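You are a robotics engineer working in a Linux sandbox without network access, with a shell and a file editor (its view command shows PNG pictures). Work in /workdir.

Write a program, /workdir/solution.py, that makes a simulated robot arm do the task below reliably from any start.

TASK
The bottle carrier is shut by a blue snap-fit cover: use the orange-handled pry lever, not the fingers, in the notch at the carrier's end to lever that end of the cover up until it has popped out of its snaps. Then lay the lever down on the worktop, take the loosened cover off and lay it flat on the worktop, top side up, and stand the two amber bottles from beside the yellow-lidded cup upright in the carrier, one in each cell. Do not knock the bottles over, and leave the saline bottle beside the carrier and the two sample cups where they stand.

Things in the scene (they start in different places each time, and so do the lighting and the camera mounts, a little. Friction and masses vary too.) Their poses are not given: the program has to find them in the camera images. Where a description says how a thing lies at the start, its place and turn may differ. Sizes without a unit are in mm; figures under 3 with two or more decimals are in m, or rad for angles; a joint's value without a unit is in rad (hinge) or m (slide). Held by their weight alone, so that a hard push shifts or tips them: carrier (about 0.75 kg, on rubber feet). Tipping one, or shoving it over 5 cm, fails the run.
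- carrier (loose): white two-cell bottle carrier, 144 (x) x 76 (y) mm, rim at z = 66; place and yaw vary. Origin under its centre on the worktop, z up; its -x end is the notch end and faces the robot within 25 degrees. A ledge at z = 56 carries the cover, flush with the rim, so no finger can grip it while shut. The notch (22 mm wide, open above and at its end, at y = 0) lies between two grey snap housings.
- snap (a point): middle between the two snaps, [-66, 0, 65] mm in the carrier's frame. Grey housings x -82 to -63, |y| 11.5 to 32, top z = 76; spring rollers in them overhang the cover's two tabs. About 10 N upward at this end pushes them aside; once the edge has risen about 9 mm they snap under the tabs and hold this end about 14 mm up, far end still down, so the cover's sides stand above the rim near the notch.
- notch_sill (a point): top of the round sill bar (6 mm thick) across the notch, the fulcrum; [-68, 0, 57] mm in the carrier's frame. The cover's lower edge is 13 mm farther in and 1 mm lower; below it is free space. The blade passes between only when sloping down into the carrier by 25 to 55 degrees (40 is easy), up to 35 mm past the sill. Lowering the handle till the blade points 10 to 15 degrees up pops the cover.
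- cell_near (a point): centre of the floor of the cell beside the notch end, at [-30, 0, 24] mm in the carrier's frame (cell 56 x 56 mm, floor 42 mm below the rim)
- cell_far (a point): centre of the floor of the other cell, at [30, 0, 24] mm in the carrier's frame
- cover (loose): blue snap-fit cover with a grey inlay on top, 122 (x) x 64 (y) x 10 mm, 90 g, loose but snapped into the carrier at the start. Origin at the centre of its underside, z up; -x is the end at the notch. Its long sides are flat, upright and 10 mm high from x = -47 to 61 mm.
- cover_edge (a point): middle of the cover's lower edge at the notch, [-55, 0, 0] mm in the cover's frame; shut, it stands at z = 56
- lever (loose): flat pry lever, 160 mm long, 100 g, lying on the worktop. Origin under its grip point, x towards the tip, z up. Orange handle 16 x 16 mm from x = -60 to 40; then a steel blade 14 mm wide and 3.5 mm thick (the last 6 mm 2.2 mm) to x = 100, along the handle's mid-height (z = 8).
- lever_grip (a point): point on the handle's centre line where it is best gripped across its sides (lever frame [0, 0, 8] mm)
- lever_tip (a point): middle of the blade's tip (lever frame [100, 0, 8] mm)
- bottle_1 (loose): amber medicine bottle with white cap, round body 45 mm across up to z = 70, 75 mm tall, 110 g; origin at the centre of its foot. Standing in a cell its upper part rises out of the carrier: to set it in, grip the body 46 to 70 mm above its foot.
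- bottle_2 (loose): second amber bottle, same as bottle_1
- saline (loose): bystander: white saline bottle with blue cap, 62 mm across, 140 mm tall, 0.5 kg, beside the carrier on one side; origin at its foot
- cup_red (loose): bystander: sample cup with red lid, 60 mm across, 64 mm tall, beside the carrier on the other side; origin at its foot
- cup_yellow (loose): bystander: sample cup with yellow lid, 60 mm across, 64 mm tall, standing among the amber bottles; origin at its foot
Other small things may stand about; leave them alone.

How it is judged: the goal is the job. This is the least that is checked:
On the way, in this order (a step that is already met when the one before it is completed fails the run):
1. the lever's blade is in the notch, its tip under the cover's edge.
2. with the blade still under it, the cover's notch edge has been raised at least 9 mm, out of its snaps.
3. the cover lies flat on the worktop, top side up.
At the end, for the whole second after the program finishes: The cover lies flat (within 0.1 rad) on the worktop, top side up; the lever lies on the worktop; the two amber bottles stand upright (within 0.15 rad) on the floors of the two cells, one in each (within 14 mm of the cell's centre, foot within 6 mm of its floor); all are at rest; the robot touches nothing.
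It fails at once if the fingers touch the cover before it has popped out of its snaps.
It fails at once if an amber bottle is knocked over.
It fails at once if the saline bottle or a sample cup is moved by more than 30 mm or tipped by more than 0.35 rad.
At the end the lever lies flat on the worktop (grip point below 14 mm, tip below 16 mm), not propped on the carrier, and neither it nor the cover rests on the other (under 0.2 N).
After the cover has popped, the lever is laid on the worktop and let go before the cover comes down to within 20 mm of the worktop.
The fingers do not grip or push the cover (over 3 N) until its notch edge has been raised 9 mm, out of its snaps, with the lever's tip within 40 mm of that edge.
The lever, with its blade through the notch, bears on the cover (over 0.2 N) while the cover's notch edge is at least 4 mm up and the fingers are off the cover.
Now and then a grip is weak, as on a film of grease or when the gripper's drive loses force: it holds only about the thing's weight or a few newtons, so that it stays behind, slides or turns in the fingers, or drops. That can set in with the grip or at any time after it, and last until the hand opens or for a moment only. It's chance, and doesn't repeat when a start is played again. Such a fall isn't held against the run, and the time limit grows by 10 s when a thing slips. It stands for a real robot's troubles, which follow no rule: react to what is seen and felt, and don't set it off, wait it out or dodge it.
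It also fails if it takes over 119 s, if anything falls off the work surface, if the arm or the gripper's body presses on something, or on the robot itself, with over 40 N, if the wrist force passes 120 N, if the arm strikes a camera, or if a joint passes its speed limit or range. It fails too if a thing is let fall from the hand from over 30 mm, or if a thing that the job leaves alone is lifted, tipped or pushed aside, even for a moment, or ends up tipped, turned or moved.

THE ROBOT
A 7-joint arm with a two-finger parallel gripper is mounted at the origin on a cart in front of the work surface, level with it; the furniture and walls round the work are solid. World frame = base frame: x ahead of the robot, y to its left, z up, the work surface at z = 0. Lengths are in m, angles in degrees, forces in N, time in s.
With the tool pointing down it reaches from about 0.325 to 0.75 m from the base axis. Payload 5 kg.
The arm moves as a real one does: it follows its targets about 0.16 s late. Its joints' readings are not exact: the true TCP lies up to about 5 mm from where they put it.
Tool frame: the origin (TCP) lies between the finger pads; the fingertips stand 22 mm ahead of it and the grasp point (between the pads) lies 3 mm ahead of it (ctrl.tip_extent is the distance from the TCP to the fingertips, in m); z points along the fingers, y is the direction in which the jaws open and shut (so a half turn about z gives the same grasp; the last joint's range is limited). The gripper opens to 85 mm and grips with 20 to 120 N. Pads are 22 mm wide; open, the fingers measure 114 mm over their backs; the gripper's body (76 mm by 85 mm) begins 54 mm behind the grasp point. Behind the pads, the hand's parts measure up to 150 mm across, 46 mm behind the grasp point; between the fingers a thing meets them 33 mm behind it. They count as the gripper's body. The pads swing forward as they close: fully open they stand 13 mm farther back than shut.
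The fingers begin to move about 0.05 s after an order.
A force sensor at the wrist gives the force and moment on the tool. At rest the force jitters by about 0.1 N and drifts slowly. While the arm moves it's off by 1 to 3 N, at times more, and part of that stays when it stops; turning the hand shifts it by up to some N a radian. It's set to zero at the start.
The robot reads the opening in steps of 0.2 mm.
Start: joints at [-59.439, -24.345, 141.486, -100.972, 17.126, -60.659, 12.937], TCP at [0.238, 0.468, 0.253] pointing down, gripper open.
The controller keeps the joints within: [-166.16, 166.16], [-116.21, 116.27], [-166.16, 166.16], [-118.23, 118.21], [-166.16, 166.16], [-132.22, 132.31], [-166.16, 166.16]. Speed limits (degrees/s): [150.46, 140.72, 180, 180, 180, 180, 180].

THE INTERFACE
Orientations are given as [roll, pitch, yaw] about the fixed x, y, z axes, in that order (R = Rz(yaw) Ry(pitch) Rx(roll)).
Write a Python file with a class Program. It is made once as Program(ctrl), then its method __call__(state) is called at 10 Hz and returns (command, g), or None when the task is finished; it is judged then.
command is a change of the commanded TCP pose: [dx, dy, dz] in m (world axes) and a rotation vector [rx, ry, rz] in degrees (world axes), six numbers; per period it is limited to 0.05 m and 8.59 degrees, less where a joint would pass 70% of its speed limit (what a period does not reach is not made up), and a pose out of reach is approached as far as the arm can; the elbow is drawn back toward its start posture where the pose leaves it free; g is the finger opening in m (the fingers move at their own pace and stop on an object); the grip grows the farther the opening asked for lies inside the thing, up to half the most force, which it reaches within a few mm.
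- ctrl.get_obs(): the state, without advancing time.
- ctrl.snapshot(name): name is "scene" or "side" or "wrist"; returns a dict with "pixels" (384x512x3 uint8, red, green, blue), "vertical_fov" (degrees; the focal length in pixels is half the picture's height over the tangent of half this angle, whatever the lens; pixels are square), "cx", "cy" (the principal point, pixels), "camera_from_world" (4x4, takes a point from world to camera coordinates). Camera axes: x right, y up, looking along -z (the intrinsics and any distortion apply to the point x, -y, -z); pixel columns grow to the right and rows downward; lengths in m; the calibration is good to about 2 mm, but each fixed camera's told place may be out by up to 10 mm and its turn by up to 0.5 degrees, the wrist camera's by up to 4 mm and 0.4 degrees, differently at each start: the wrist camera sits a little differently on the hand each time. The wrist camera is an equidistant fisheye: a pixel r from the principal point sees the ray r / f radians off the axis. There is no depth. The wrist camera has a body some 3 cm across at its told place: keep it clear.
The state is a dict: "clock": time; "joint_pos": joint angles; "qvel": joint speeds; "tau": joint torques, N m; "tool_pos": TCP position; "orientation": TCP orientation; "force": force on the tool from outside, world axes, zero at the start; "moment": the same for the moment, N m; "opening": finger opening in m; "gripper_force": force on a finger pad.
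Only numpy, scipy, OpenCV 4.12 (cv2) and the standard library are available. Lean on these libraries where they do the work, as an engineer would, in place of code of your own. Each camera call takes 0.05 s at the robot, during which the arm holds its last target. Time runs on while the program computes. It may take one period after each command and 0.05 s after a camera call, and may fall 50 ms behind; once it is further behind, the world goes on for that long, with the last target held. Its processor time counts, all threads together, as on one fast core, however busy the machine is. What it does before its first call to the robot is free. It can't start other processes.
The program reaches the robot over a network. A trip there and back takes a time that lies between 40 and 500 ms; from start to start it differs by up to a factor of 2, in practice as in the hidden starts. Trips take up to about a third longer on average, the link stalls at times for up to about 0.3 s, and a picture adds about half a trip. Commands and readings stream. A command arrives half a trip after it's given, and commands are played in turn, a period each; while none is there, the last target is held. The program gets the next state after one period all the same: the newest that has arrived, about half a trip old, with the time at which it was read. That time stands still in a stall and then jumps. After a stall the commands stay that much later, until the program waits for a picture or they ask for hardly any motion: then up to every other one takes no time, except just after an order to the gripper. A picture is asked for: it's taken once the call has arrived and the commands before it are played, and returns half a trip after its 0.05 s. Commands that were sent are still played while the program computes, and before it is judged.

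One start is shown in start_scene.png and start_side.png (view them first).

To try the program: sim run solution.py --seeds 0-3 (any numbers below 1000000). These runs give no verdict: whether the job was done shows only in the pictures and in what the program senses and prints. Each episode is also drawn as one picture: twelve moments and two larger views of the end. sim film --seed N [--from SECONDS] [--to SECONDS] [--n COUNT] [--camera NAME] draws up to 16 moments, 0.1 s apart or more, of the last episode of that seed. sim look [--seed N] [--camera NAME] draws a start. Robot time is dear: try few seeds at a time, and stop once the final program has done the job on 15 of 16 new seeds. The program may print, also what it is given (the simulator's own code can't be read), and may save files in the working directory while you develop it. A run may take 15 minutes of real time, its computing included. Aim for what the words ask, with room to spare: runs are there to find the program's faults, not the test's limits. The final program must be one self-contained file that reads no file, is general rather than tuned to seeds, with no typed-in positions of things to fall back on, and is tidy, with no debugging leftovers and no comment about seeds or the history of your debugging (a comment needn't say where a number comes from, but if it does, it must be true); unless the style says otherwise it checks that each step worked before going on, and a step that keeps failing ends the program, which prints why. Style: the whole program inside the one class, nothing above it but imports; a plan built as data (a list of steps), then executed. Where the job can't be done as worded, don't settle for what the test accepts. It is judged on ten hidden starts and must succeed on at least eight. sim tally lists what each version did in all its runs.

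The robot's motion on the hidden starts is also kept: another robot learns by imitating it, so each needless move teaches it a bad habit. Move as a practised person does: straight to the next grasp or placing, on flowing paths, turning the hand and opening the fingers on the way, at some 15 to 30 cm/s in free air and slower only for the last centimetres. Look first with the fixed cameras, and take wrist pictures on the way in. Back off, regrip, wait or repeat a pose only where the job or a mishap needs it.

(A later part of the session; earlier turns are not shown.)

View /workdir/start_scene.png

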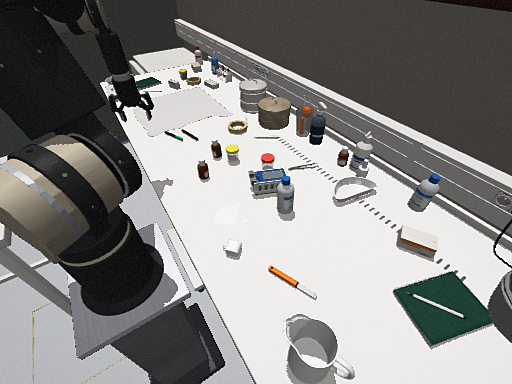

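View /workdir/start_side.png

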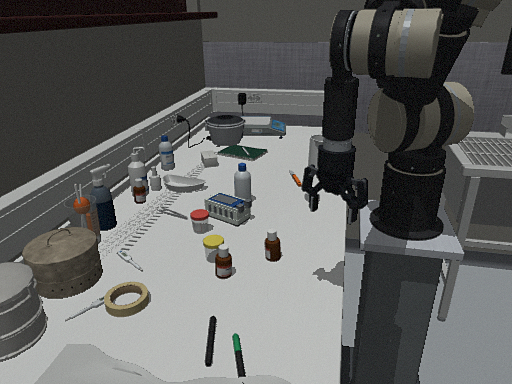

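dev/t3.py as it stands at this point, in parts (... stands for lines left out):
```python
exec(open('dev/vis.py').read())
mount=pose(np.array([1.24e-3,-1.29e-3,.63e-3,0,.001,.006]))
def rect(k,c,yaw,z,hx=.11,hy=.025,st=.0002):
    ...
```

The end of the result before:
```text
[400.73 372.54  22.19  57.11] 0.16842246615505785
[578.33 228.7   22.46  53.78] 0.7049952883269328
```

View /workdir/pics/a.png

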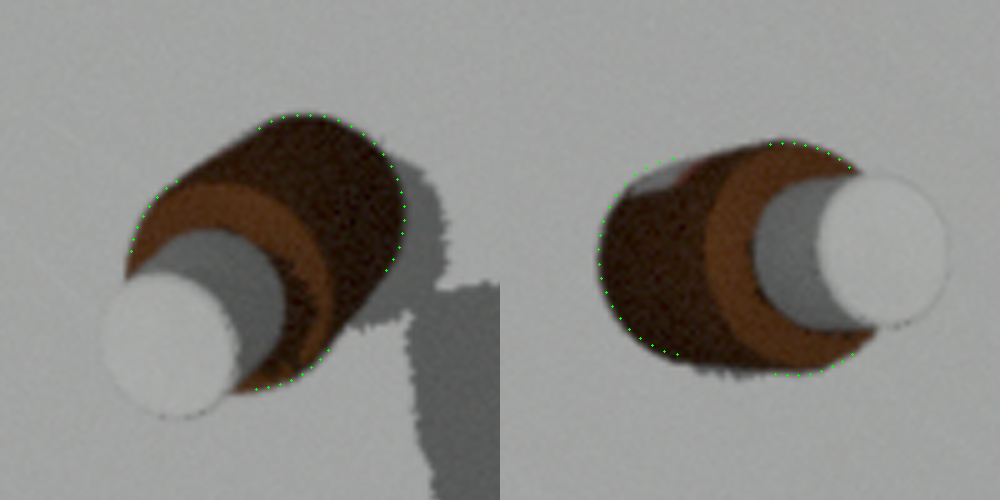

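```bash
cd /workdir; cat > solution.py <<'E'
import cv2
import numpy as np
from scipy.ndimage import convolve1d
from scipy.optimize import least_squares
from scipy.spatial import ConvexHull
from scipy.spatial.transform import Rotation


class Program:
    """Pry the carrier's cover open, take it off and stand two amber bottles in the carrier.

    A pose is [x, y, z, roll, pitch, yaw] in m and rad; frame() makes its 4x4 matrix. The hand's
    frame is the tool frame turned over: z runs up the hand and x points to the camera's side, so a
    hand that points straight down has no roll or pitch, and pitch leans it toward its camera.
    """

    class Mishap(Exception):
        """A step did not work; `redo` names the step to go back to (default: the same one)."""

        def __init__(self, why, redo=None):
            super().__init__(why)
            self.redo = redo

    TRIES = 4
    PERIOD = 0.1
    FAST, BRISK, SLOW = 0.28, 0.15, 0.05
    TURN = np.radians(75)
    FLIP = np.diag([1.0, -1, -1, 1])

    # The arm: link offsets and joint directions (fitted to its readings), ranges and speed limits.
    LINKS = np.array([[0, .1105, .3626], [0, 0, .4212], [0, -.0957, 0], [0, 0, .3402],
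                      [0, -.0692, 0], [0, 0, .3509], [0, 0, 0]])
    SIGNS = np.array([1, 1, 1, -1, 1, -1, 1])
    RANGE = np.radians([166.16, 116.21, 166.16, 118.21, 166.16, 132.22, 166.16])
    RATES = np.radians([150.46, 140.72, 180, 180, 180, 180, 180])
    WRIST = 0.3509
    NEAR, FAR = 0.472, 0.74     # the wrist's distance from the base axis that the elbow allows

    # Things as upright cylinders along their own x axis: (x, radius, height).
    SHAPES = {
        "carrier": [(-.05, .045, .078), (0, .045, .07), (.042, .048, .07)],
        "cover": [(-.033, .042, .01), (.033, .042, .01)],
        "lever": [(x, .016, .016) for x in (-.05, -.015, .02, .055, .09)],
        "bottle": [(0, .023, .078)],
        "saline": [(0, .033, .142)],
        "cup": [(0, .031, .065)],
    }
    WIDTH = {"lever": .016, "cover": .064, "bottle": .045}
    SILL = np.array([-.068, 0, .054])       # axis of the sill bar in the carrier's frame
    HINGE = np.array([.061, 0, 0])          # far lower edge of the cover in its own frame
    LEDGE = .056
    CELLS = [(.03, 0, .024), (-.03, 0, .024)]
    LEVER_GRIP = .01
    SLOPE_IN, SLOPE_OUT = np.radians([42, -12])
    DEPTH_IN, DEPTH_OUT = .027, .030

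    def __init__(self, ctrl):
        self.ctrl = ctrl
        self.plan = [
            ("survey", self.survey, ()),
            ("take lever", self.take_lever, ()),
            ("insert blade", self.insert_blade, ()),
            ("pry", self.pry, ()),
            ("lay lever", self.lay_lever, ()),
            ("take cover", self.take_cover, ()),
            ("lay cover", self.lay_cover, ()),
            ("take bottle 1", self.take_bottle, (1,)),
            ("set bottle 1", self.set_bottle, (1,)),
            ("take bottle 2", self.take_bottle, (2,)),
            ("set bottle 2", self.set_bottle, (2,)),
            ("withdraw", self.withdraw, ()),
        ]
        self.at = {}                # poses of the things
        self.held = None            # name of the thing in the hand
        self.in_hand = None         # its frame in the hand's frame
        self.leave = []             # legs that take the hand clear; they open the next move
        self.gap = .085
        self.mount = np.eye(4)      # true wrist camera frame from the told one
        self.table = 0.0            # the worktop's height as the arm's readings put it
        self.state = self.hand = self.joints = self.home = self.camera = self.room = None
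        self.runner = self.execute()

    def __call__(self, state):
        self.state = state
        return next(self.runner, None)

    def execute(self):
        self.hand = self.felt_pose()
        self.joints = self.home = np.radians(self.state["joint_pos"])
        names = [name for name, _, _ in self.plan]
        failures = dict.fromkeys(names, 0)
        index = 0
        while index < len(self.plan):
            name, action, args = self.plan[index]
            try:
                yield from action(*args)
                index += 1
            except self.Mishap as mishap:
                failures[name] += 1
                print(f"{self.state['clock']:.1f} s, {name}: {mishap}")
                if failures[name] >= self.TRIES:
                    print(f"Giving up: '{name}' failed {self.TRIES} times.")
                    return
                index = names.index(mishap.redo or name)
        print("Done.")

    # ------------------------------------------------------------------ steps

    def survey(self):
        """Find everything with the fixed cameras and calibrate the wrist camera on the fingers."""
        views = [self.look("scene"), self.look("side")]
        self.calibrate(self.look("wrist"))
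        self.find_things(views)
        self.map_room(views[0])
        yield from ()

    def take_lever(self):
        grasp = self.lever_grasp()
        yield from self.move(self.route(self.offset(grasp, z=.075)), gap=.045)
        view = yield from self.look_down()
        rough = self.find_lever(view, self.at["lever"][:2], .12)
        if rough is None:
            raise self.Mishap("the lever is not under the hand")
        rough[2] = self.table
        pose, match = self.fit_lever(view, rough)
        if match < .6:
            raise self.Mishap("the lever's outline does not fit")
        self.at["lever"], self.table = pose, pose[2]
        grasp = self.grasp_on("lever", grasp[4], near=grasp[5])
        yield from self.move([(self.offset(grasp, z=.03), self.BRISK), (grasp, .07)], gap=.036, guard=12)
        yield from self.grip("lever")
        self.leave = [(self.raised(.04), self.BRISK)]

    def insert_blade(self):
        """Hold the tip over the cover, see both in one picture, and slide the blade in."""
        yield from self.move(self.route(self.blade_at(self.SLOPE_IN, .004, .058)))
        view = yield from self.look_down()
        self.see_lever_in_hand(view)
        rough = self.find_cover(view, self.at["carrier"], self.table + self.LEDGE, .03, .14)
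        pose, match = self.fit_cover(view, rough, tilt=.005, blade=True)
        if match < .6:
            raise self.Mishap("the cover's outline does not fit")
        self.at["carrier"] = self.offset(pose, z=-self.LEDGE) * [1, 1, 1, 0, 0, 1]
        legs = [(self.blade_at(self.SLOPE_IN, depth, lift), speed) for depth, lift, speed in
                [(-.006, .026, .1), (-.005, .0016, self.SLOW), (self.DEPTH_IN, .0014, .04)]]
        yield from self.move(legs, guard=6)

    def pry(self):
        self.gap = self.WIDTH["lever"] - .002
        yield from self.move([(pose, .06) for pose in self.pry_arc()], guard=30)
        view = yield from self.look_down()
        self.see_lever_in_hand(view)
        rise = self.cover_rise(view)
        if rise < .011:
            raise self.Mishap("the cover has not popped", "insert blade")
        self.gap = self.WIDTH["lever"] - .008
        out = self.blade_at(np.radians(-5), -.012, .002)
        self.leave = [(out, .08), (self.raised(.015, out), self.BRISK)]

    def lay_lever(self):
        yield from self.lay("lever", self.at["carrier"])

    def take_cover(self):
        carrier = self.at["carrier"]
        self.at["cover"] = self.ajar(carrier, .014)
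        grasp = self.grasp_on("cover", self.lean(self.grasp_on("cover", 0), self.at["cover"][4]))
        yield from self.move(self.route(self.raised(.06, self.offset(grasp, x=.02))), gap=.085)
        view = yield from self.look_down()
        pose, match = self.fit_cover(view, self.at["cover"], tilt=.03)
        if match < .6:
            raise self.Mishap("the cover's outline does not fit")
        self.at["cover"] = pose
        hinge = self.offset(pose, *self.HINGE) * [1, 1, 1, 0, 0, 1]
        self.at["carrier"] = self.offset(hinge, x=-self.HINGE[0], z=-self.LEDGE)
        self.table = self.at["carrier"][2]
        grasp = self.grasp_on("cover", grasp[4])
        yield from self.move([(self.raised(.022, grasp), self.BRISK), (grasp, .06)], gap=.078, guard=12)
        yield from self.grip("cover")
        self.leave = [(self.raised(.015), .07), (self.raised(.04), self.BRISK)]

    def lay_cover(self):
        yield from self.lay("cover", self.at["bottle 1"])

    def take_bottle(self, number):
        name = f"bottle {number}"
        grasp = self.bottle_grasp(number)
        yield from self.move(self.route(self.raised(.065, grasp)), gap=.075)
        view = yield from self.look_down()
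        rough = self.find_bottle([view], self.at[name][:2], .04)
        pose, match = self.fit_bottle(view, rough, [.01, .01, .002, 0, 0, 0])
        if match < .5:
            raise self.Mishap("the bottle's outline does not fit")
        self.at[name] = pose
        grasp = self.grasp_on(name, grasp[4], near=grasp[5])
        yield from self.move([(self.raised(.04, grasp), self.BRISK), (grasp, .1)], gap=.066, guard=10)
        yield from self.grip(name)
        self.leave = [(self.raised(.03), self.BRISK)]

    def set_bottle(self, number):
        name = f"bottle {number}"
        cell = self.offset(self.at["carrier"], *self.CELLS[number - 1])
        yield from self.move(self.route(self.hand_for(self.raised(.066, cell))))
        view = yield from self.look_down()
        goal = self.hand_for(self.raised(.0015, cell))
        yield from self.move([(self.raised(.03, goal), .07), (self.raised(.01, goal), .1), (goal, self.SLOW)],
                             guard=8)
        yield from self.release(.062)
        self.leave = [(self.raised(.05), self.BRISK)]

    def withdraw(self):
        yield from self.move([(self.raised(.09), self.BRISK)])
        view = yield from self.look_down()

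    def lay(self, name, toward):
        """Lay the held thing flat on a free spot that is on the way to `toward`."""
        goal = self.hand_for(self.raised(.0015, self.free_spot(name, toward)))
        legs = self.route(self.raised(.045, goal)) + [(self.raised(.012, goal), self.BRISK), (goal, .04)]
        yield from self.move(legs, guard=15)
        yield from self.release(self.WIDTH[name] + .016)
        self.leave = [(self.raised(.035), self.BRISK)]

    # ------------------------------------------------------------------ grasps and places

    def tip_reach(self, gap):
        """How far the fingertips stand ahead of the TCP; the pads swing forward as they close."""
        return self.ctrl.tip_extent - .0572 + np.sqrt(.0575 ** 2 - (gap / 2 - .0055) ** 2)

    def grasp_on(self, name, pitch, near=None):
        """The hand's pose for gripping a thing; the pads' lowest corner keeps a set height on it."""
        kind, pose = name.split()[0], self.at[name].copy()
        x, corner, contact = {"lever": (self.LEVER_GRIP, .002, .007), "cover": (-.024, .0028, .004),
                              "bottle": (0, .047, .012)}[kind]
        if kind == "bottle":
            pose[5] = near
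        tilt = pitch - pose[4]
        height = corner + .011 * abs(np.sin(tilt)) + contact * np.cos(tilt)
        centre = self.offset(pose, x=x, z=height)
        centre[3:] = 0, pitch, self.unwrap(pose[5], pose[5] if near is None else near)
        return self.offset(centre, z=self.tip_reach(self.WIDTH[kind]) - contact)

    def lean(self, hand, least=0.0):
        """The least pitch, from `least` up, that keeps the wrist of this hand far enough out."""
        poses = np.tile(hand, (50, 1))
        poses[:, 4] = least + np.radians(np.arange(50))
        radii = np.hypot(*self.wrist(poses).T)
        return poses[np.argmax(np.minimum(radii, self.NEAR)), 4]

    def lever_grasp(self):
        """Lean the hand on the lever as the pry will need, as far as the arm can do that here."""
        lever = self.at["lever"]
        end = self.offset(self.lever_at(self.SLOPE_OUT, self.DEPTH_OUT, 0), x=self.LEVER_GRIP)
        wanted = min(self.lean(end, self.SLOPE_OUT) - self.SLOPE_OUT, np.radians(22))
        bearing = np.arctan2(lever[1], lever[0])
        yaw = self.unwrap(lever[5], bearing)
        yaws = [yaw] + [yaw - np.sign(yaw - bearing) * 2 * np.pi] * int(abs(yaw - bearing) > 2.6)
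        best = None
        for pitch in sorted(np.r_[wanted, np.radians(np.arange(-12, 25, 4))], key=lambda p: abs(p - wanted)):
            for near in yaws:
                grasp = self.grasp_on("lever", pitch, near)
                if not self.NEAR - .015 < np.hypot(*self.wrist(grasp)) < self.FAR:
                    continue
                hover = self.offset(grasp, z=.075)
                strain = self.strain([pose for pose, _ in self.route(hover)] + [grasp])
                strain += max(0, .015 - self.clearance([grasp], .04, "lever")[0]) * 100
                if best is None or strain < best[0]:
                    best = strain, grasp
            if best and best[0] < .05:
                break
        if best is None:
            raise self.Mishap("the lever lies out of reach")
        return best[1]

    def bottle_grasp(self, number):
        """Turn the jaws to keep clear of the neighbours; lean only as far as the reach demands."""
        name = f"bottle {number}"
        cell = self.offset(self.at["carrier"], *self.CELLS[number - 1])
        least = self.lean(cell)
        bearing = np.arctan2(self.at[name][1], self.at[name][0])
        grasps = []
        for yaw in bearing + np.radians(np.arange(-110, 111, 10)):
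            pitch = min(self.lean(self.grasp_on(name, 0, yaw), least), np.radians(25))
            grasps.append(self.grasp_on(name, pitch, yaw))
        grasps = np.array(grasps)
        radii = np.hypot(*self.wrist(grasps).T)
        cost = (np.abs(grasps[:, 5] - cell[5]) + .5 * np.abs(grasps[:, 5] - self.hand[5]) + 3 * grasps[:, 4]
                + 150 * np.maximum(0, .025 - self.clearance(grasps, .07, name))
                + 150 * np.maximum(0, np.maximum(self.NEAR - .005 - radii, radii - self.FAR)))
        return grasps[np.argmin(cost)]

    def lever_at(self, slope, depth, lift):
        """The lever's pose with its tip `depth` past the sill and its blade `lift` above it."""
        sill = self.offset(self.at["carrier"], *self.SILL)
        sill[4] = slope
        return self.offset(sill, x=depth - .1, z=.003 + .00175 + lift - .008)

    def blade_at(self, slope, depth, lift):
        return self.hand_for(self.lever_at(slope, depth, lift))

    def pry_arc(self):
        """Hand poses that roll the blade over the sill.

        Where the arm cannot bring its wrist any nearer the hand stops turning, and the lever turns
        between the pads instead.
        """
        poses = []
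        pads = self.tip_reach(self.WIDTH["lever"]) - .008
        for part in np.linspace(0, 1, 12)[1:]:
            hand = self.blade_at(self.SLOPE_IN + part * (self.SLOPE_OUT - self.SLOPE_IN),
                                 self.DEPTH_IN + part * (self.DEPTH_OUT - self.DEPTH_IN),
                                 .0014 * max(0, 1 - 3 * part))
            pivot = self.offset(hand, z=-pads)
            pivot[4] = self.lean(pivot, hand[4])
            poses.append(self.offset(pivot, z=pads))
        return poses

    def ajar(self, carrier, rise):
        """The cover's pose on the carrier with its notch edge `rise` up."""
        hinge = self.offset(carrier, x=self.HINGE[0], z=self.LEDGE)
        hinge[4] = np.arcsin(rise / .116)
        return self.offset(hinge, *-self.HINGE)

    def free_spot(self, name, toward):
        """The flat pose on the bare worktop that costs the held thing the shortest way."""
        here = self.pose(self.frame(self.hand) @ self.in_hand)
        grid = self.grid((.5, 0), (.3, .5), .015).reshape(-1, 2)
        spots = np.vstack([np.c_[grid, np.tile([self.table, 0, 0, here[5] + turn], (len(grid), 1))]
                           for turn in np.radians([0, -20, 20, -45, 45])])
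        margin = np.full(len(spots), np.inf)
        others = self.obstacles(name)
        for x, radius, _ in self.SHAPES[name]:
            centres = spots[:, :2] + x * np.c_[np.cos(spots[:, 5]), np.sin(spots[:, 5])]
            gaps = np.linalg.norm(centres[:, None] - others[:, :2], axis=2) - others[:, 2]
            margin = np.minimum(margin, np.minimum(self.room(centres), gaps.min(1)) - radius)
        spots, margin = spots[margin > .012], margin[margin > .012]
        if not len(spots):
            raise self.Mishap(f"no room for the {name}")
        hands = self.pose(self.frame(spots) @ np.linalg.inv(self.in_hand))
        wrists = self.wrist(hands)
        radii = np.hypot(*wrists.T)
        way = spots[:, :2] - here[:2]
        tall = self.at["saline"][:2] - here[:2]
        passing = np.clip(way @ tall / (way ** 2).sum(1), 0, 1)[:, None] * way - tall
        cost = (np.hypot(*way.T) + np.hypot(*(spots[:, :2] - toward[:2]).T) + .05 * np.abs(spots[:, 5] - here[5])
                + 1.5 * np.maximum(0, .12 - np.hypot(*passing.T)) + 8 * np.maximum(0, .035 - margin)
                + 30 * np.maximum(0, .025 - self.clearance(hands, self.WIDTH[name] + .016, name))
                + 30 * np.maximum(0, np.maximum(self.NEAR + .005 - radii, radii - self.FAR + .03))
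                + 5 * np.maximum(0, -.6 - np.arctan2(wrists[:, 1], wrists[:, 0])))
        return spots[np.argmin(cost)]

    # ------------------------------------------------------------------ the fingers

    def grip(self, name):
        width = self.WIDTH[name.split()[0]]
        self.gap = width - .008
        for _ in range(20):
            yield self.command(self.hand)
            if self.state["gripper_force"] > 15 or self.state["opening"] < width - .005:
                break
        if abs(self.state["opening"] - width) > .004:
            yield from self.release(width + .02)
            raise self.Mishap(f"the fingers did not close on the {name}")
        self.held = name
        pose = self.at[name].copy()
        pose[5] = self.hand[5]
        self.in_hand = np.linalg.inv(self.frame(self.hand)) @ self.frame(pose)
        self.in_hand[1, 3] = 0

    def release(self, gap):
        if self.held:
            self.at[self.held] = self.pose(self.frame(self.hand) @ self.in_hand)
        self.held, self.gap = None, gap
        for _ in range(15):
            yield self.command(self.hand)
            if self.state["gripper_force"] < 1:
                return
        raise self.Mishap("the fingers do not open")

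    def hand_for(self, pose):
        """The hand's pose that puts the held thing at `pose`."""
        hand = self.pose(self.frame(pose) @ np.linalg.inv(self.in_hand))
        hand[5] = self.unwrap(hand[5], pose[5])
        return hand

    # ------------------------------------------------------------------ motion

    def move(self, legs, gap=None, guard=25):
        """Flow through legs of (pose, speed), stopping short if the wrist force changes by `guard`."""
        clear, legs, self.leave = len(self.leave), self.leave + legs, []
        poses = np.array([self.hand] + [pose for pose, _ in legs])
        steps = np.diff(poses, axis=0)
        spans = np.maximum(np.linalg.norm(steps[:, :3], axis=1) / [speed for _, speed in legs],
                           np.linalg.norm(steps[:, 3:], axis=1) / self.TURN)
        times = np.r_[0, np.cumsum(spans + 1e-6)]
        count = int(np.ceil(times[-1] / self.PERIOD))
        ticks = np.arange(-1, count + 3) * times[-1] / count
        track = np.array([np.interp(ticks, times, axis) for axis in poses.T]).T
        track = convolve1d(track, np.array([1, 2, 3, 2, 1]) / 9, axis=0, mode="nearest")
        rest = np.array(self.state["force"])
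        for tick, target in zip(ticks, track):
            if gap is not None and tick >= times[clear]:
                self.gap = gap
            joints = self.solve(self.joints, target)
            parts = int(np.ceil(np.max(np.abs(joints - self.joints) / self.RATES) / self.PERIOD / .5 + 1e-9))
            for pose in np.linspace(self.hand, target, parts + 1)[1:]:
                self.joints = joints if parts == 1 else self.solve(self.joints, pose)
                yield self.command(pose)
                if np.linalg.norm(self.state["force"] - rest) > guard:
                    yield self.command(self.felt_pose())
                    raise self.Mishap("the hand met something")

    def command(self, pose):
        turn = Rotation.from_matrix(self.frame(pose)[:3, :3] @ self.frame(self.hand)[:3, :3].T)
        change = np.r_[pose[:3] - self.hand[:3], turn.as_rotvec(degrees=True)]
        self.hand = pose.copy()
        return change, float(self.gap)

    def felt_pose(self):
        tool = self.frame(np.r_[self.state["tool_pos"], np.radians(self.state["orientation"])])
        pose = self.pose(tool @ self.FLIP)
        if self.hand is not None:
            pose[5] = self.unwrap(pose[5], self.hand[5])
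        return pose

    def route(self, goal):
        """Legs of the shortest easy arc to `goal` that clears the things and stays within reach."""
        start = self.leave[-1][0] if self.leave else self.hand
        part = np.linspace(0, 1, 17)
        line = np.linspace(start, goal, len(part))
        way = goal[:2] - start[:2]
        ends = np.hypot(*self.wrist(line[[0, -1]]).T)
        least = np.minimum(self.NEAR + .01, np.interp(part, [0, 1], ends))
        best = None
        for bulge in (0, -.15, .15, -.3, .3, -.5, .5):
            path = line.copy()
            path[:, :2] += bulge * np.outer(np.sin(np.pi * part), [-way[1], way[0]])
            wrists = self.wrist(path)
            radii = np.hypot(*wrists.T)
            path[:, :2] += wrists * (np.maximum(0, least - radii) / radii)[:, None]
            heights = np.maximum(path[:, 2], self.floor(path))
            heights[[0, -1]] = start[2], goal[2]
            corners = np.sort(ConvexHull(np.vstack([np.c_[part, heights], [.5, -1]])).vertices)[:-1]
            path[:, 2] = np.interp(part, part[corners], heights[corners])
            cost = (np.linalg.norm(np.diff(path[:, :3], axis=0) * [1, 1, 1.6], axis=1).sum()
                    + 10 * max(0, radii.max() - max(self.FAR, *ends)))
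            if best is None or cost < best[0]:
                best = cost, path
        return [(pose, self.FAST) for pose in best[1][1:]]

    def hand_parts(self, poses, gap, load):
        """Centres, radii and lowest heights of the parts of the hand and, with `load`, of its load."""
        side = gap / 2 + .007
        balls = np.array([[0, side, -.01, .013], [0, -side, -.01, .013], [0, side + .01, .02, .018],
                          [0, -side - .01, .02, .018], [0, .053, .045, .022], [0, -.053, .045, .022],
                          [0, 0, .095, .047], [.068, 0, .122, .025], [0, 0, .17, .045]])
        drops = balls[:, 3]
        if load:
            shape = np.array(self.SHAPES[self.held.split()[0]])
            feet = self.apply(self.in_hand, shape * [1, 0, 0])
            balls, drops = np.vstack([balls, np.c_[feet, shape[:, 1]]]), np.r_[drops, np.zeros(len(shape))]
        frames = self.frame(np.asarray(poses))
        centres = np.einsum("nij,kj->nki", frames[:, :3, :3], balls[:, :3]) + frames[:, None, :3, 3]
        return centres[..., :2], balls[:, 3], centres[..., 2] - drops

    def obstacles(self, skip):
        """Rows of (x, y, radius, top) for all the things but `skip`."""
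        return np.array([[*self.offset(pose, x=x)[:2], radius, pose[2] + height]
                         for name, pose in self.at.items() if name != skip
                         for x, radius, height in self.SHAPES[name.split()[0]]])

    def floor(self, path):
        """The least height of the TCP at each pose of the path."""
        centres, radii, bottoms = self.hand_parts(path, self.gap, self.held)
        things = self.obstacles(self.held)
        gaps = np.linalg.norm(centres[:, :, None] - things[:, :2], axis=3) - radii[:, None] - things[:, 2]
        tops = np.where(gaps < .025, things[:, 3] + .018, 0).max(2)
        return path[:, 2] + (np.maximum(tops, .042) - bottoms).max(1)

    def clearance(self, poses, gap, skip):
        """The least sideways room between the hand and the other things, at each pose."""
        centres, radii, bottoms = self.hand_parts(poses, gap, False)
        things = self.obstacles(skip)
        gaps = np.linalg.norm(centres[:, :, None] - things[:, :2], axis=3) - radii[:, None] - things[:, 2]
        return np.where(bottoms[..., None] < things[:, 3] + .008, gaps, 1).min((1, 2))

    def wrist(self, poses):
        frames = self.frame(poses)
        return frames[..., :2, 3] + self.WRIST * frames[..., :2, 2]

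    def forward(self, joints):
        """The hand's position, rotation and Jacobian."""
        turn, place = np.eye(3), np.zeros(3)
        axes, places = np.empty((7, 3)), np.empty((7, 3))
        for i, (c, s) in enumerate(zip(np.cos(joints), np.sin(joints * self.SIGNS))):
            axes[i], places[i] = turn[:, 2 - i % 2] * self.SIGNS[i], place
            turn = turn @ ([[c, 0, s], [0, 1, 0], [-s, 0, c]] if i % 2 else [[c, -s, 0], [s, c, 0], [0, 0, 1]])
            place = place + turn @ self.LINKS[i]
        return place, turn * [-1, 1, -1], np.vstack([np.cross(axes, place - places).T, axes.T])

    def solve(self, joints, pose):
        """Predict the joints that the controller picks for `pose`, a short step from `joints`."""
        goal = self.frame(pose)
        for _ in range(3):
            place, turn, jacobian = self.forward(joints)
            error = np.r_[goal[:3, 3] - place, cv2.Rodrigues(goal[:3, :3] @ turn.T)[0].ravel()]
            if np.abs(error).max() < 1e-4:
                break
            free = np.ones(7)
            while True:
                active, pull = jacobian * free, .01 * (self.home - joints) * free
                step = pull + active.T @ np.linalg.solve(active @ active.T + 1e-4 * np.eye(6), error - active @ pull)
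                stuck = (np.abs(joints) >= self.RANGE) & (step * joints > 0)
                if not stuck.any():
                    break
                free[stuck] = 0
            joints = np.clip(joints + step, -self.RANGE, self.RANGE)
        return joints

    def strain(self, poses):
        """Zero if the arm can follow these poses with ease; more, the nearer it ends to its limits."""
        joints, miss = self.joints, 0.0
        for pose in poses:
            joints = self.solve(self.solve(joints, pose), pose)
            miss = max(miss, np.linalg.norm(self.forward(joints)[0] - pose[:3]))
        spare = self.RANGE - np.abs(joints) - np.radians([3, 35, 0, 0, 10, 15, 0])
        return 200 * max(0, miss - .001) + 5 * np.maximum(0, -spare).sum()

    # ------------------------------------------------------------------ pictures

    def look(self, name):
        shot = self.ctrl.snapshot(name)
        self.state = self.ctrl.get_obs()
        return self.develop(name, shot)

    def develop(self, name, shot):
        """A view: the picture, scaled so that the bare worktop is white, and its camera model."""
        view = {"raw": shot["pixels"].astype(np.float32), "fisheye": name == "wrist",
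                "focal": shot["pixels"].shape[0] / 2 / np.tan(np.radians(shot["vertical_fov"]) / 2),
                "centre": np.array([shot["cx"], shot["cy"]]), "from_world": np.array(shot["camera_from_world"])}
        if name == "wrist":
            view["from_world"] = self.mount @ view["from_world"]
            samples = view["raw"][:240:4, ::4].reshape(-1, 3)
            grey = samples.sum(1)
            samples = samples[grey >= np.percentile(grey, 60)]
        else:
            samples = self.overhead(view, view["raw"], self.grid((.5, 0), (.25, .4), .02), 0).reshape(-1, 3)
        view["pixels"] = view["raw"] / np.median(samples, axis=0)
        return view

    def look_down(self):
        """A wrist view. If the arm has fallen short of its target, go on from where it really is."""
        view = self.look("wrist")
        for _ in range(8):
            speed = np.abs(self.forward(self.joints)[2] @ np.radians(self.state["qvel"]))
            miss = np.abs(self.felt_pose() - self.hand)
            if np.all(miss < [.001, .001, .001, .005, .005, .005] + .25 * np.repeat([speed[:3].max(), speed[3:].max()], 3)):
                break
            yield self.command(self.hand)
        else:
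            self.hand = self.felt_pose()
        self.joints = self.solve(np.radians(self.state["joint_pos"]), self.hand)
        view["hand"] = np.linalg.inv(view["from_world"]) @ self.camera
        return view

    def project(self, view, points):
        local = self.apply(view["from_world"], points) * [1, -1, -1]
        if view["fisheye"]:
            off = np.hypot(local[..., 0], local[..., 1]) + 1e-12
            scale = np.arctan2(off, local[..., 2]) / off
        else:
            scale = 1 / local[..., 2]
        return local[..., :2] * (view["focal"] * scale)[..., None] + view["centre"]

    def overhead(self, view, image, grid, height):
        """The image as it falls on a level grid at the given height."""
        spots = self.project(view, np.dstack([grid, np.full(grid.shape[:2], height)]))
        return cv2.remap(image, spots.astype(np.float32), None, cv2.INTER_LINEAR)

    @staticmethod
    def grid(centre, half, step):
        axes = [c + np.arange(-round(h / step), round(h / step) + 1) * step
                for c, h in zip(centre, np.broadcast_to(half, 2))]
        return np.dstack(np.meshgrid(*axes, indexing="ij"))

    @staticmethod
    def colour(view, name):
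        """How much each pixel looks like the named colour, from 0 to 1."""
        def ramp(value, zero, one):
            return np.clip((value - zero) / (one - zero), 0, 1)

        if name not in view:
            r, g, b = cv2.split(cv2.GaussianBlur(view["pixels"], (3, 3), .6))
            top = np.maximum(np.maximum(r, g), b) + .08
            warm, hue = (r - b) / top, (g - b) / (np.abs(r - b) + .02)
            if name == "blue":
                score = ramp(-warm, .1, .28) * ramp((b - g) / top, .03, .1)
            elif name == "red":
                score = ramp(warm, .15, .3) * ramp(hue, .22, .12) * ramp(r, .45, .6)
            elif name == "yellow":
                score = ramp(warm, .15, .3) * ramp(hue, .65, .8) * ramp(r, .55, .7)
            elif name == "orange":
                score = ramp(warm, .2, .4) * ramp(hue, .17, .27) * ramp(hue, .75, .65) * ramp(r, .3, .42)
            else:
                raw = cv2.GaussianBlur(view["raw"], (3, 3), .8)
                tint = np.minimum((r - g) / top, (raw[..., 0] - raw[..., 1]) / (raw[..., 0] + 15))
                score = ramp(tint, .02, .09) * ramp(g, .72, .55) * ramp(r, .8, .65)
            view[name] = score.astype(np.float32)
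        return view[name]

    # ------------------------------------------------------------------ rough search

    def find_things(self, views):
        centre, half = (.5, 0), (.27, .56)
        cover = self.find_cover(views[0], np.r_[centre, np.zeros(4)], self.LEDGE, half, .75, step=.004)
        self.at["carrier"] = self.raised(-self.LEDGE, cover)
        for name, colour, height, size, middle, span in [
                ("cup yellow", "yellow", .063, .05, centre, half), ("cup red", "red", .063, .05, cover[:2], .22),
                ("saline", "blue", .13, .025, cover[:2], .22)]:
            grid = self.grid(middle, span, .004)
            seen = [cv2.GaussianBlur(self.overhead(view, self.colour(view, colour), grid, height), (0, 0),
                                     size / .012) for view in views]
            score = (seen[0] + .15) * (seen[1] + .15)
            if name == "saline":
                score *= np.abs((grid - cover[:2]) @ [-np.sin(cover[5]), np.cos(cover[5])]) > .065
            if score.max() < .06:
                raise self.Mishap(f"the {name} is not to be seen")
            self.at[name] = np.r_[grid.reshape(-1, 2)[score.argmax()], np.zeros(4)]
        lever = self.find_lever(views[0], centre, half)
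        if lever is None:
            raise self.Mishap("the lever is not to be seen")
        self.at["lever"] = lever
        bottles = []
        for _ in range(2):
            bottles.append(self.find_bottle(views, self.at["cup yellow"][:2], .24, bottles))
        bottles.sort(key=lambda pose: np.hypot(*(pose - cover)[:2]))
        self.at["bottle 1"], self.at["bottle 2"] = bottles

    def find_cover(self, view, guess, height, half, turn, step=.002):
        """The cover's pose, underside at `height`, whose blue frame matches the view best."""
        side = round(.076 / step)
        grid = self.grid(guess[:2], np.add(half, side * step), step)
        seen = self.overhead(view, self.colour(view, "blue"), grid, height + .01)
        points = self.grid((0, 0), side * step, step)
        best = None
        for yaw in guess[5] + np.linspace(-turn, turn, 2 * int(turn / .07) + 1):
            x, y = points @ [np.cos(yaw), np.sin(yaw)], np.abs(points @ [-np.sin(yaw), np.cos(yaw)])
            blue = (x > -.055) & (x < .061) & (y < .032) & ~((x > -.0315) & (x < .0535) & (y < .0224))
            template = np.where(blue, 1, -.7 * ((np.abs(x) < .069) & (y < .04))).astype(np.float32)
            score = cv2.matchTemplate(seen, template, cv2.TM_CCORR)
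            _, top, _, (column, row) = cv2.minMaxLoc(score)
            if best is None or top > best[0]:
                best = top, np.r_[grid[row + side, column + side], height, 0, 0, yaw]
        return best[1]

    def find_lever(self, view, centre, half):
        """The lever's flat pose from its orange handle; the dark hole and the blade tell its ends."""
        grid = self.grid(centre, half, .002)
        orange = self.colour(view, "orange")
        seen = self.overhead(view, orange, grid, self.table + .012) > .5
        count, labels = cv2.connectedComponents(cv2.morphologyEx(seen.astype(np.uint8), cv2.MORPH_CLOSE, np.ones((3, 3))))
        best = None
        for label in np.flatnonzero(np.bincount(labels.ravel())[1:] > 100) + 1:
            middle, sides, angle = cv2.minAreaRect(grid[labels == label].astype(np.float32))
            misfit = abs(max(sides) - .1) + abs(min(sides) - .016)
            if misfit < .04 and (best is None or misfit < best[0]):
                best = misfit, np.r_[middle, self.table, 0, 0, np.radians(angle + 90 * (sides[1] > sides[0]))]
        if best is None:
            return None
        grey = view["pixels"].mean(2)

        def sample(image, pose, xs, y, z):
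            points = self.apply(self.frame(pose), np.c_[xs, np.full(len(xs), y), np.full(len(xs), z)])
            return cv2.remap(image, self.project(view, points)[None].astype(np.float32), None, cv2.INTER_LINEAR)[0]

        def evidence(pose):
            blade = np.linspace(.06, .1, 15)
            across = np.array([sample(grey, pose, blade, y, .008) for y in np.linspace(-.016, .016, 9)])
            ridge = np.median(np.minimum(across[0], across[-1]) - across[2:-2].min(0))
            red = sample(view["pixels"][..., 0].copy(), pose, np.linspace(-.044, -.022, 12), 0, .016)
            other = sample(view["pixels"][..., 0].copy(), pose, np.linspace(.044, .022, 12), 0, .016)
            return 3 * ridge + (other[2:].min() - red[2:].min()) / np.median(red)

        pose = max((best[1], best[1] + [0, 0, 0, 0, 0, np.pi]), key=evidence)
        return self.offset(pose, x=.01)

    def find_bottle(self, views, centre, half, found=()):
        """The upright bottle, other than those `found`, that explains the most amber in the views."""
        grid = self.grid(centre, half, .003)
        score = np.ones(grid.shape[:2], np.float32)
        for view in views:
            amber = self.colour(view, "amber").copy()
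            for pose in found:
                taken = np.zeros(amber.shape, np.uint8)
                rims = self.circle(.026, np.linspace(0, 2 * np.pi, 16), [[0], [.056]]).reshape(-1, 3) + pose[:3]
                cv2.fillConvexPoly(taken, cv2.convexHull(self.project(view, rims).astype(np.int32)), 1)
                amber[taken > 0] *= .3
            layers = np.mean([self.overhead(view, amber, grid, self.table + z) for z in (.004, .02, .036, .052)], 0)
            score *= cv2.GaussianBlur(layers, (0, 0), 4) + .1
        for pose in found:
            score[np.linalg.norm(grid - pose[:2], axis=2) < .05] = 0
        score[np.linalg.norm(grid, axis=2) > .8] = 0
        if score.max() ** (1 / len(views)) < .25:
            raise self.Mishap("an amber bottle is not to be seen")
        return np.r_[grid.reshape(-1, 2)[score.argmax()], self.table, 0, 0, 0]

    def map_room(self, view):
        """Make self.room(points): the distance to anything on the worktop, the lever aside."""
        step = .004
        grid = self.grid((.5, 0), (.36, .64), step)
        grey = cv2.GaussianBlur(view["pixels"].mean(2), (0, 0), .8)
        edges = cv2.morphologyEx(grey, cv2.MORPH_GRADIENT, np.ones((3, 3)))
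        bare = self.overhead(view, ((edges < .07) & (grey > .7)).astype(np.float32), grid, 0) > .5
        local = self.apply(np.linalg.inv(self.frame(self.at["lever"])), np.dstack([grid, 0 * grid[..., 0]]))
        bare |= (np.abs(local[..., 0] - .02) < .105) & (np.abs(local[..., 1]) < .035)
        distance = cv2.distanceTransform(np.pad(bare[1:-1, 1:-1], 1).astype(np.uint8), cv2.DIST_L2, 5) * step

        def room(points):
            cells = np.clip(np.round((points - grid[0, 0]) / step).astype(int), 0, np.array(bare.shape) - 1)
            return distance[cells[..., 0], cells[..., 1]]

        self.room = room

    # ------------------------------------------------------------------ outline fitting

    def fit(self, view, start, parts, spread, reach=(8, 4, 2.5)):
        """Move the frame `start` till its outlines lie on the picture's edges.

        `parts` are (image, points, directions, least contrast) with the image brighter to the left
        of each direction; `spread` is how far each of the six coordinates may be off (0: fixed).
        Returns the frame and the share of each part's outline that has been matched.
        """
        spread = np.array(spread, float)
        free = spread > 0
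        points = np.vstack([part[1] for part in parts])
        ahead = points + 1e-4 * np.vstack([part[2] for part in parts])
        owner = np.repeat(np.arange(len(parts)), [len(part[1]) for part in parts])

        def moved(values):
            change = np.zeros(6)
            change[free] = values * spread[free]
            return start @ self.frame(change)

        def misses(values):
            return ((self.project(view, self.apply(moved(values), points)) - edges) * normals).sum(1)

        values = np.zeros(free.sum())
        for width in reach:
            spots = self.project(view, self.apply(moved(values), points))
            along = self.project(view, self.apply(moved(values), ahead)) - spots
            normals = along[:, ::-1] * [-1, 1] / np.linalg.norm(along, axis=1)[:, None]
            inside = np.all((spots > 4) & (spots < np.array(view["raw"].shape[1::-1]) - 5), axis=1)
            edges, usable = spots.copy(), inside.copy()
            for index, (image, _, _, contrast) in enumerate(parts):
                mine = owner == index
                edges[mine], strength = self.nearest_edges(image, spots[mine], normals[mine], width)
                usable[mine] &= strength > contrast
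            values = least_squares(lambda v: np.r_[misses(v)[usable], .7 * v], values, loss="soft_l1",
                                   f_scale=.5, xtol=1e-3, ftol=1e-3).x
        good = usable & (np.abs(misses(values)) < 1.2)
        return moved(values), [good[owner == i].sum() / max(10, inside[owner == i].sum()) for i in range(len(parts))]

    @staticmethod
    def nearest_edges(image, spots, normals, width):
        """The steepest fall of the image along each normal, within `width` pixels, and its size."""
        steps = np.arange(-width - 2, width + 2.01, .5)
        lines = (spots[:, None] + steps[:, None] * normals[:, None]).astype(np.float32)
        values = cv2.remap(image, lines, None, cv2.INTER_LINEAR, borderMode=cv2.BORDER_REPLICATE)
        fall = values[:, :-2] - values[:, 2:]
        window = fall[:, 3:-3].argmax(1)[:, None] + np.arange(7)
        peak = np.take_along_axis(fall, window, 1)
        weights = np.maximum(peak - .2 * peak[:, 3:4], 0) + 1e-9
        return spots + np.average(steps[1:-1][window], 1, weights)[:, None] * normals, peak[:, 3]

    @staticmethod
    def outline(segments, spacing=2.0):
        """Points and directions along segments given in mm."""
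        ends = np.array(segments, float)
        runs = [np.linspace(a, b, 2 + int(np.linalg.norm(b - a) / spacing)) for a, b in ends]
        ways = [np.tile((b - a) / np.linalg.norm(b - a), (len(run), 1)) for (a, b), run in zip(ends, runs)]
        return np.vstack(runs) / 1000, np.vstack(ways)

    @staticmethod
    def circle(radius, angles, height):
        return np.stack(np.broadcast_arrays(radius * np.cos(angles), radius * np.sin(angles), height), -1)

    def calibrate(self, view):
        """Correct the wrist camera's told place by the outline of the open pads."""
        y = self.state["opening"] * 500
        edges = [((7.6, y + 5, -6.4), (7.6, y + 1, -6.4)), ((7, y, -6.4), (-7, y, -6.4)),
                 ((-12.4, y, -2.4), (-12.4, y, 15))]
        edges = [(b, a) for a, b in edges][:0] + edges
        edges += [(np.multiply(b, [1, -1, 1]), np.multiply(a, [1, -1, 1])) for a, b in edges]
        edges = [(b, a) for a, b in edges]
        hand = self.frame(self.felt_pose())
        points, ways = self.outline(edges, 1.2)
        told = view["from_world"] @ hand
        camera = np.linalg.inv(view["from_world"])
        part = (-view["pixels"].mean(2), self.apply(told, points), ways @ told[:3, :3].T, .02)
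        seen, (match,) = self.fit(view, camera, [part], [.002] * 3 + [.003] * 3, (12, 5, 2.5))
        if match < .6:
            raise self.Mishap("the fingers' outline does not fit")
        self.mount = view["from_world"] @ seen @ self.mount
        self.camera = view["from_world"] @ seen @ told

    def fit_cover(self, view, guess, tilt, blade=False):
        """The cover's pose from the inner and outer edges of its blue frame."""
        corners = [((-45, -32), (58, -32)), ((61, -29), (61, 29)), ((58, 32), (-45, 32)),
                   ((-29, 22.4), (51, 22.4)), ((53.5, 20), (53.5, -20)), ((51, -22.4), (-29, -22.4)),
                   ((-31.5, -20), (-31.5, 20)), ((-55, 7), (-55, -7))]
        points, ways = self.outline([((*a, 10), (*b, 10)) for a, b in corners], 2.5)
        shown = np.abs(points[:, 1]) > .013 if blade else np.ones(len(points), bool)
        blue = view["pixels"][..., 2] - view["pixels"][..., 0]
        seen, (match,) = self.fit(view, self.frame(guess), [(blue, points[shown], ways[shown], .02)],
                                  [.005, .005, .005, .005, tilt, .05], (9, 5, 2.5, 2.5))
        return self.pose(seen), match

    def cover_rise(self, view):
        """How high the cover's notch edge stands above its seat."""
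        fits = [self.fit_cover(view, self.ajar(self.at["carrier"], rise), .005, True) for rise in (0, .007, .014)]
        pose, match = max(fits, key=lambda fit: fit[1])
        return self.offset(pose, x=-.055)[2] - self.at["carrier"][2] - self.LEDGE

    def lever_parts(self, view, held):
        red, _, blue = cv2.split(view["pixels"])
        back = 18 if held else -54
        sides = self.outline([((back, -8, 12), (34, -8, 12)), ((34, 8, 12), (back, 8, 12))], 2 if held else 4)
        parts = [(red - blue, *sides, .03), (red - blue, *self.outline([((38, -4, 15.5), (38, 4, 15.5))], 1), .03)]
        if held:
            blade = self.outline([((48, -7, 9.75), (92, -7, 9.75)), ((92, 7, 9.75), (48, 7, 9.75))], 3)
            return parts + [(red, *blade, .03), (red, *self.outline([((100, -5, 9.1), (100, 5, 9.1))], 1), .03)]
        return parts + [(red - blue, *self.outline([((-59.3, 4, 14.5), (-59.3, -4, 14.5))], 1), .03)]

    def fit_lever(self, view, guess):
        seen, matches = self.fit(view, self.frame(guess), self.lever_parts(view, False),
                                 [.005, .005, .005, 0, 0, .05])
        return self.pose(seen), min(matches)

    def see_lever_in_hand(self, view):
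        pass

    def fit_bottle(self, view, guess, spread):
        """The bottle's pose from the outline of its dark body, less what the cap hides."""
        start = self.frame(guess)
        eye = np.linalg.inv(view["from_world"] @ start)[:3, 3]
        facing, radius, height = np.arctan2(eye[1], eye[0]), .0223, .055
        wide = np.arccos(min(1, radius / np.hypot(*eye[:2])))
        foot, top = np.linspace(-wide, wide, 24) + facing, np.linspace(wide, 2 * np.pi - wide, 30) + facing
        levels = np.linspace(.005, .05, 6)
        points = np.vstack([self.circle(radius, foot, 0), self.circle(radius, top, height),
                            self.circle(radius, foot[-1], levels), self.circle(radius, foot[0], levels)])
        ways = np.vstack([self.circle(1, np.r_[foot, top] + np.pi / 2, 0), np.repeat([[0, 0, 1], [0, 0, -1]], 6, 0)])
        shown = np.ones(len(points), bool)
        for level in (.062, .07, .078):
            crossing = points + (eye - points) * ((level - points[:, 2]) / (eye[2] - points[:, 2]))[:, None]
            shown &= np.hypot(*crossing[:, :2].T) > .017
        part = (-view["pixels"][..., 2], points[shown], ways[shown], .04)
        seen, (match,) = self.fit(view, start, [part], spread, (12, 6, 3, 2.5))
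        return self.pose(seen), match

    # ------------------------------------------------------------------ poses

    @staticmethod
    def frame(pose):
        pose = np.asarray(pose, float)
        matrix = np.zeros(pose.shape[:-1] + (4, 4))
        matrix[..., :3, :3] = Rotation.from_euler("xyz", pose[..., 3:]).as_matrix()
        matrix[..., :3, 3], matrix[..., 3, 3] = pose[..., :3], 1
        return matrix

    @staticmethod
    def pose(matrix):
        return np.concatenate([matrix[..., :3, 3], Rotation.from_matrix(matrix[..., :3, :3]).as_euler("xyz")], -1)

    @staticmethod
    def apply(matrix, points):
        return points @ matrix[:3, :3].T + matrix[:3, 3]

    @staticmethod
    def unwrap(angle, near):
        return near + (angle - near + np.pi) % (2 * np.pi) - np.pi

    def offset(self, pose, x=0.0, y=0.0, z=0.0):
        """The pose shifted along its own axes."""
        return np.r_[self.apply(self.frame(pose), np.array([x, y, z])), pose[3:]]

    def raised(self, height, pose=None):
        """The pose (default: the hand's) shifted straight up."""
        return (self.hand if pose is None else pose) + [0, 0, height, 0, 0, 0]
E
cat > dev/off.py <<'E'
import sys,time;sys.path.insert(0,'.')
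exec(open('dev/vis.py').read())
from solution import Program
class Ctl:
    tip_extent=.022
    def __init__(s,d): s.d=d
    def snapshot(s,n): return s.d[n]
    def get_obs(s): return s.d['st']
ims=[]
for k,d in enumerate(D):
    p=Program(Ctl(d));p.state=d['st'];p.hand=p.felt_pose();p.joints=p.home=np.radians(d['st']['joint_pos'])
    t=time.process_time();list(p.survey());t1=time.process_time();g=p.lever_grasp();t2=time.process_time()
    c=p.at['carrier'];loc=lambda n:(np.linalg.inv(p.frame(c))@p.frame(p.at[n]))[:2,3]*1e3
    print(k,'t',round(t1-t,2),round(t2-t1,2),'mount',p.mount[:3,3]*1e3,'car',c[:2],np.degrees([c[5],np.arctan2(c[1],c[0])]).round(),'sal',loc('saline').round(),'red',loc('cup red').round(),'lev',p.at['lever'][:2],np.degrees(g[4:]).round(),p.at['bottle 1'][:2],p.at['bottle 2'][:2])
    G=p.grid((.5,0),(.35,.55),.002);im=p.overhead(p.develop('scene',d['scene']),d['scene']['pixels'],G,0).copy();im[p.room(G)>.03]=(im[p.room(G)>.03]*[.85,1,.85]).astype('u1')
    px=lambda q:tuple(((q[:2]-G[0,0])/.002).astype(int)[::-1].tolist())
    for o in p.obstacles(None): cv2.circle(im,px(o),int(o[2]/.002),(255,0,255),1)
    ims.append(im[::-1,::-1])
cv2.imwrite('pics/a.png',np.vstack([np.hstack(ims[i:i+3]) for i in range(0,12,3)])[...,::-1])
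E
OMP_NUM_THREADS=1 python3 dev/off.py
```

View /workdir/pics/a.png

```text
0 t 0.12 0.13 mount [ 1.2  -1.32  0.67] car [ 0.5  -0.06] [-21.  -7.] sal [  25. -128.] red [  7. 145.] lev [ 0.43 -0.3 ] [ -4. -98.] [0.57 0.23] [0.4  0.38]
1 t 0.1 0.11 mount [-2.64 -0.67  0.14] car [ 0.6  -0.01] [21. -1.] sal [ 27. 123.] red [   4. -122.] lev [ 0.55 -0.3 ] [ -4. -69.] [0.51 0.27] [0.55 0.46]
2 t 0.1 0.01 mount [ 0.59 -1.67 -1.15] car [ 0.63 -0.02] [-17.  -2.] sal [  14. -113.] red [ 11. 141.] lev [ 0.49 -0.25] [ 6. -9.] [0.65 0.3 ] [0.53 0.37]
3 t 0.1 0.01 mount [0.32 0.82 1.82] car [0.56 0.04] [4. 4.] sal [  22. -138.] red [ 29. 114.] lev [ 0.51 -0.29] [19. 81.] [0.5  0.32] [0.46 0.39]
4 t 0.1 0.16 mount [ 0.01  2.51 -2.91] car [ 0.59 -0.03] [-21.  -3.] sal [ 37. 135.] red [  15. -114.] lev [ 0.47 -0.4 ] [-12. -99.] [0.54 0.31] [0.46 0.36]
5 t 0.11 0.14 mount [ 0.91  4.11 -0.52] car [ 0.63 -0.03] [-9. -3.] sal [  11. -124.] red [ -4. 133.] lev [ 0.53 -0.31] [16.  4.] [0.5  0.18] [0.59 0.39]
6 t 0.11 0.03 mount [1.26 0.12 2.83] car [ 0.6  -0.03] [-4. -3.] sal [ -15. -121.] red [ 23. 118.] lev [ 0.57 -0.41] [  13. -228.] [0.49 0.38] [0.37 0.46]
7 t 0.11 0.07 mount [-1.19  0.62  1.1 ] car [0.61 0.04] [-13.   4.] sal [ 37. 127.] red [   7. -121.] lev [ 0.58 -0.33] [ 16. 104.] [0.52 0.27] [0.46 0.44]
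8 t 0.1 0.16 mount [1.59 0.6  0.77] car [0.54 0.05] [13.  6.] sal [  -6. -118.] red [ -5. 141.] lev [ 0.56 -0.36] [ -12. -133.] [0.38 0.31] [0.59 0.36]
9 t 0.1 0.16 mount [-2.33 -0.7  -2.3 ] car [0.6  0.01] [-13.   1.] sal [ 20. 128.] red [   2. -118.] lev [ 0.58 -0.38] [  -4. -151.] [0.54 0.29] [0.44 0.47]
10 t 0.1 0.15 mount [-1.29 -0.13  0.75] car [0.58 0.05] [13.  5.] sal [ -14. -222.] red [-14. 118.] lev [ 0.54 -0.17] [  24. -102.] [0.5  0.27] [0.47 0.39]
11 t 0.1 0.03 mount [ 1.01 -1.64 -1.93] car [0.48 0.11] [-21.  13.] sal [ 61. 140.] red [  34. -120.] lev [ 0.45 -0.3 ] [  12. -189.] [0.49 0.24] [0.53 0.3 ]
```

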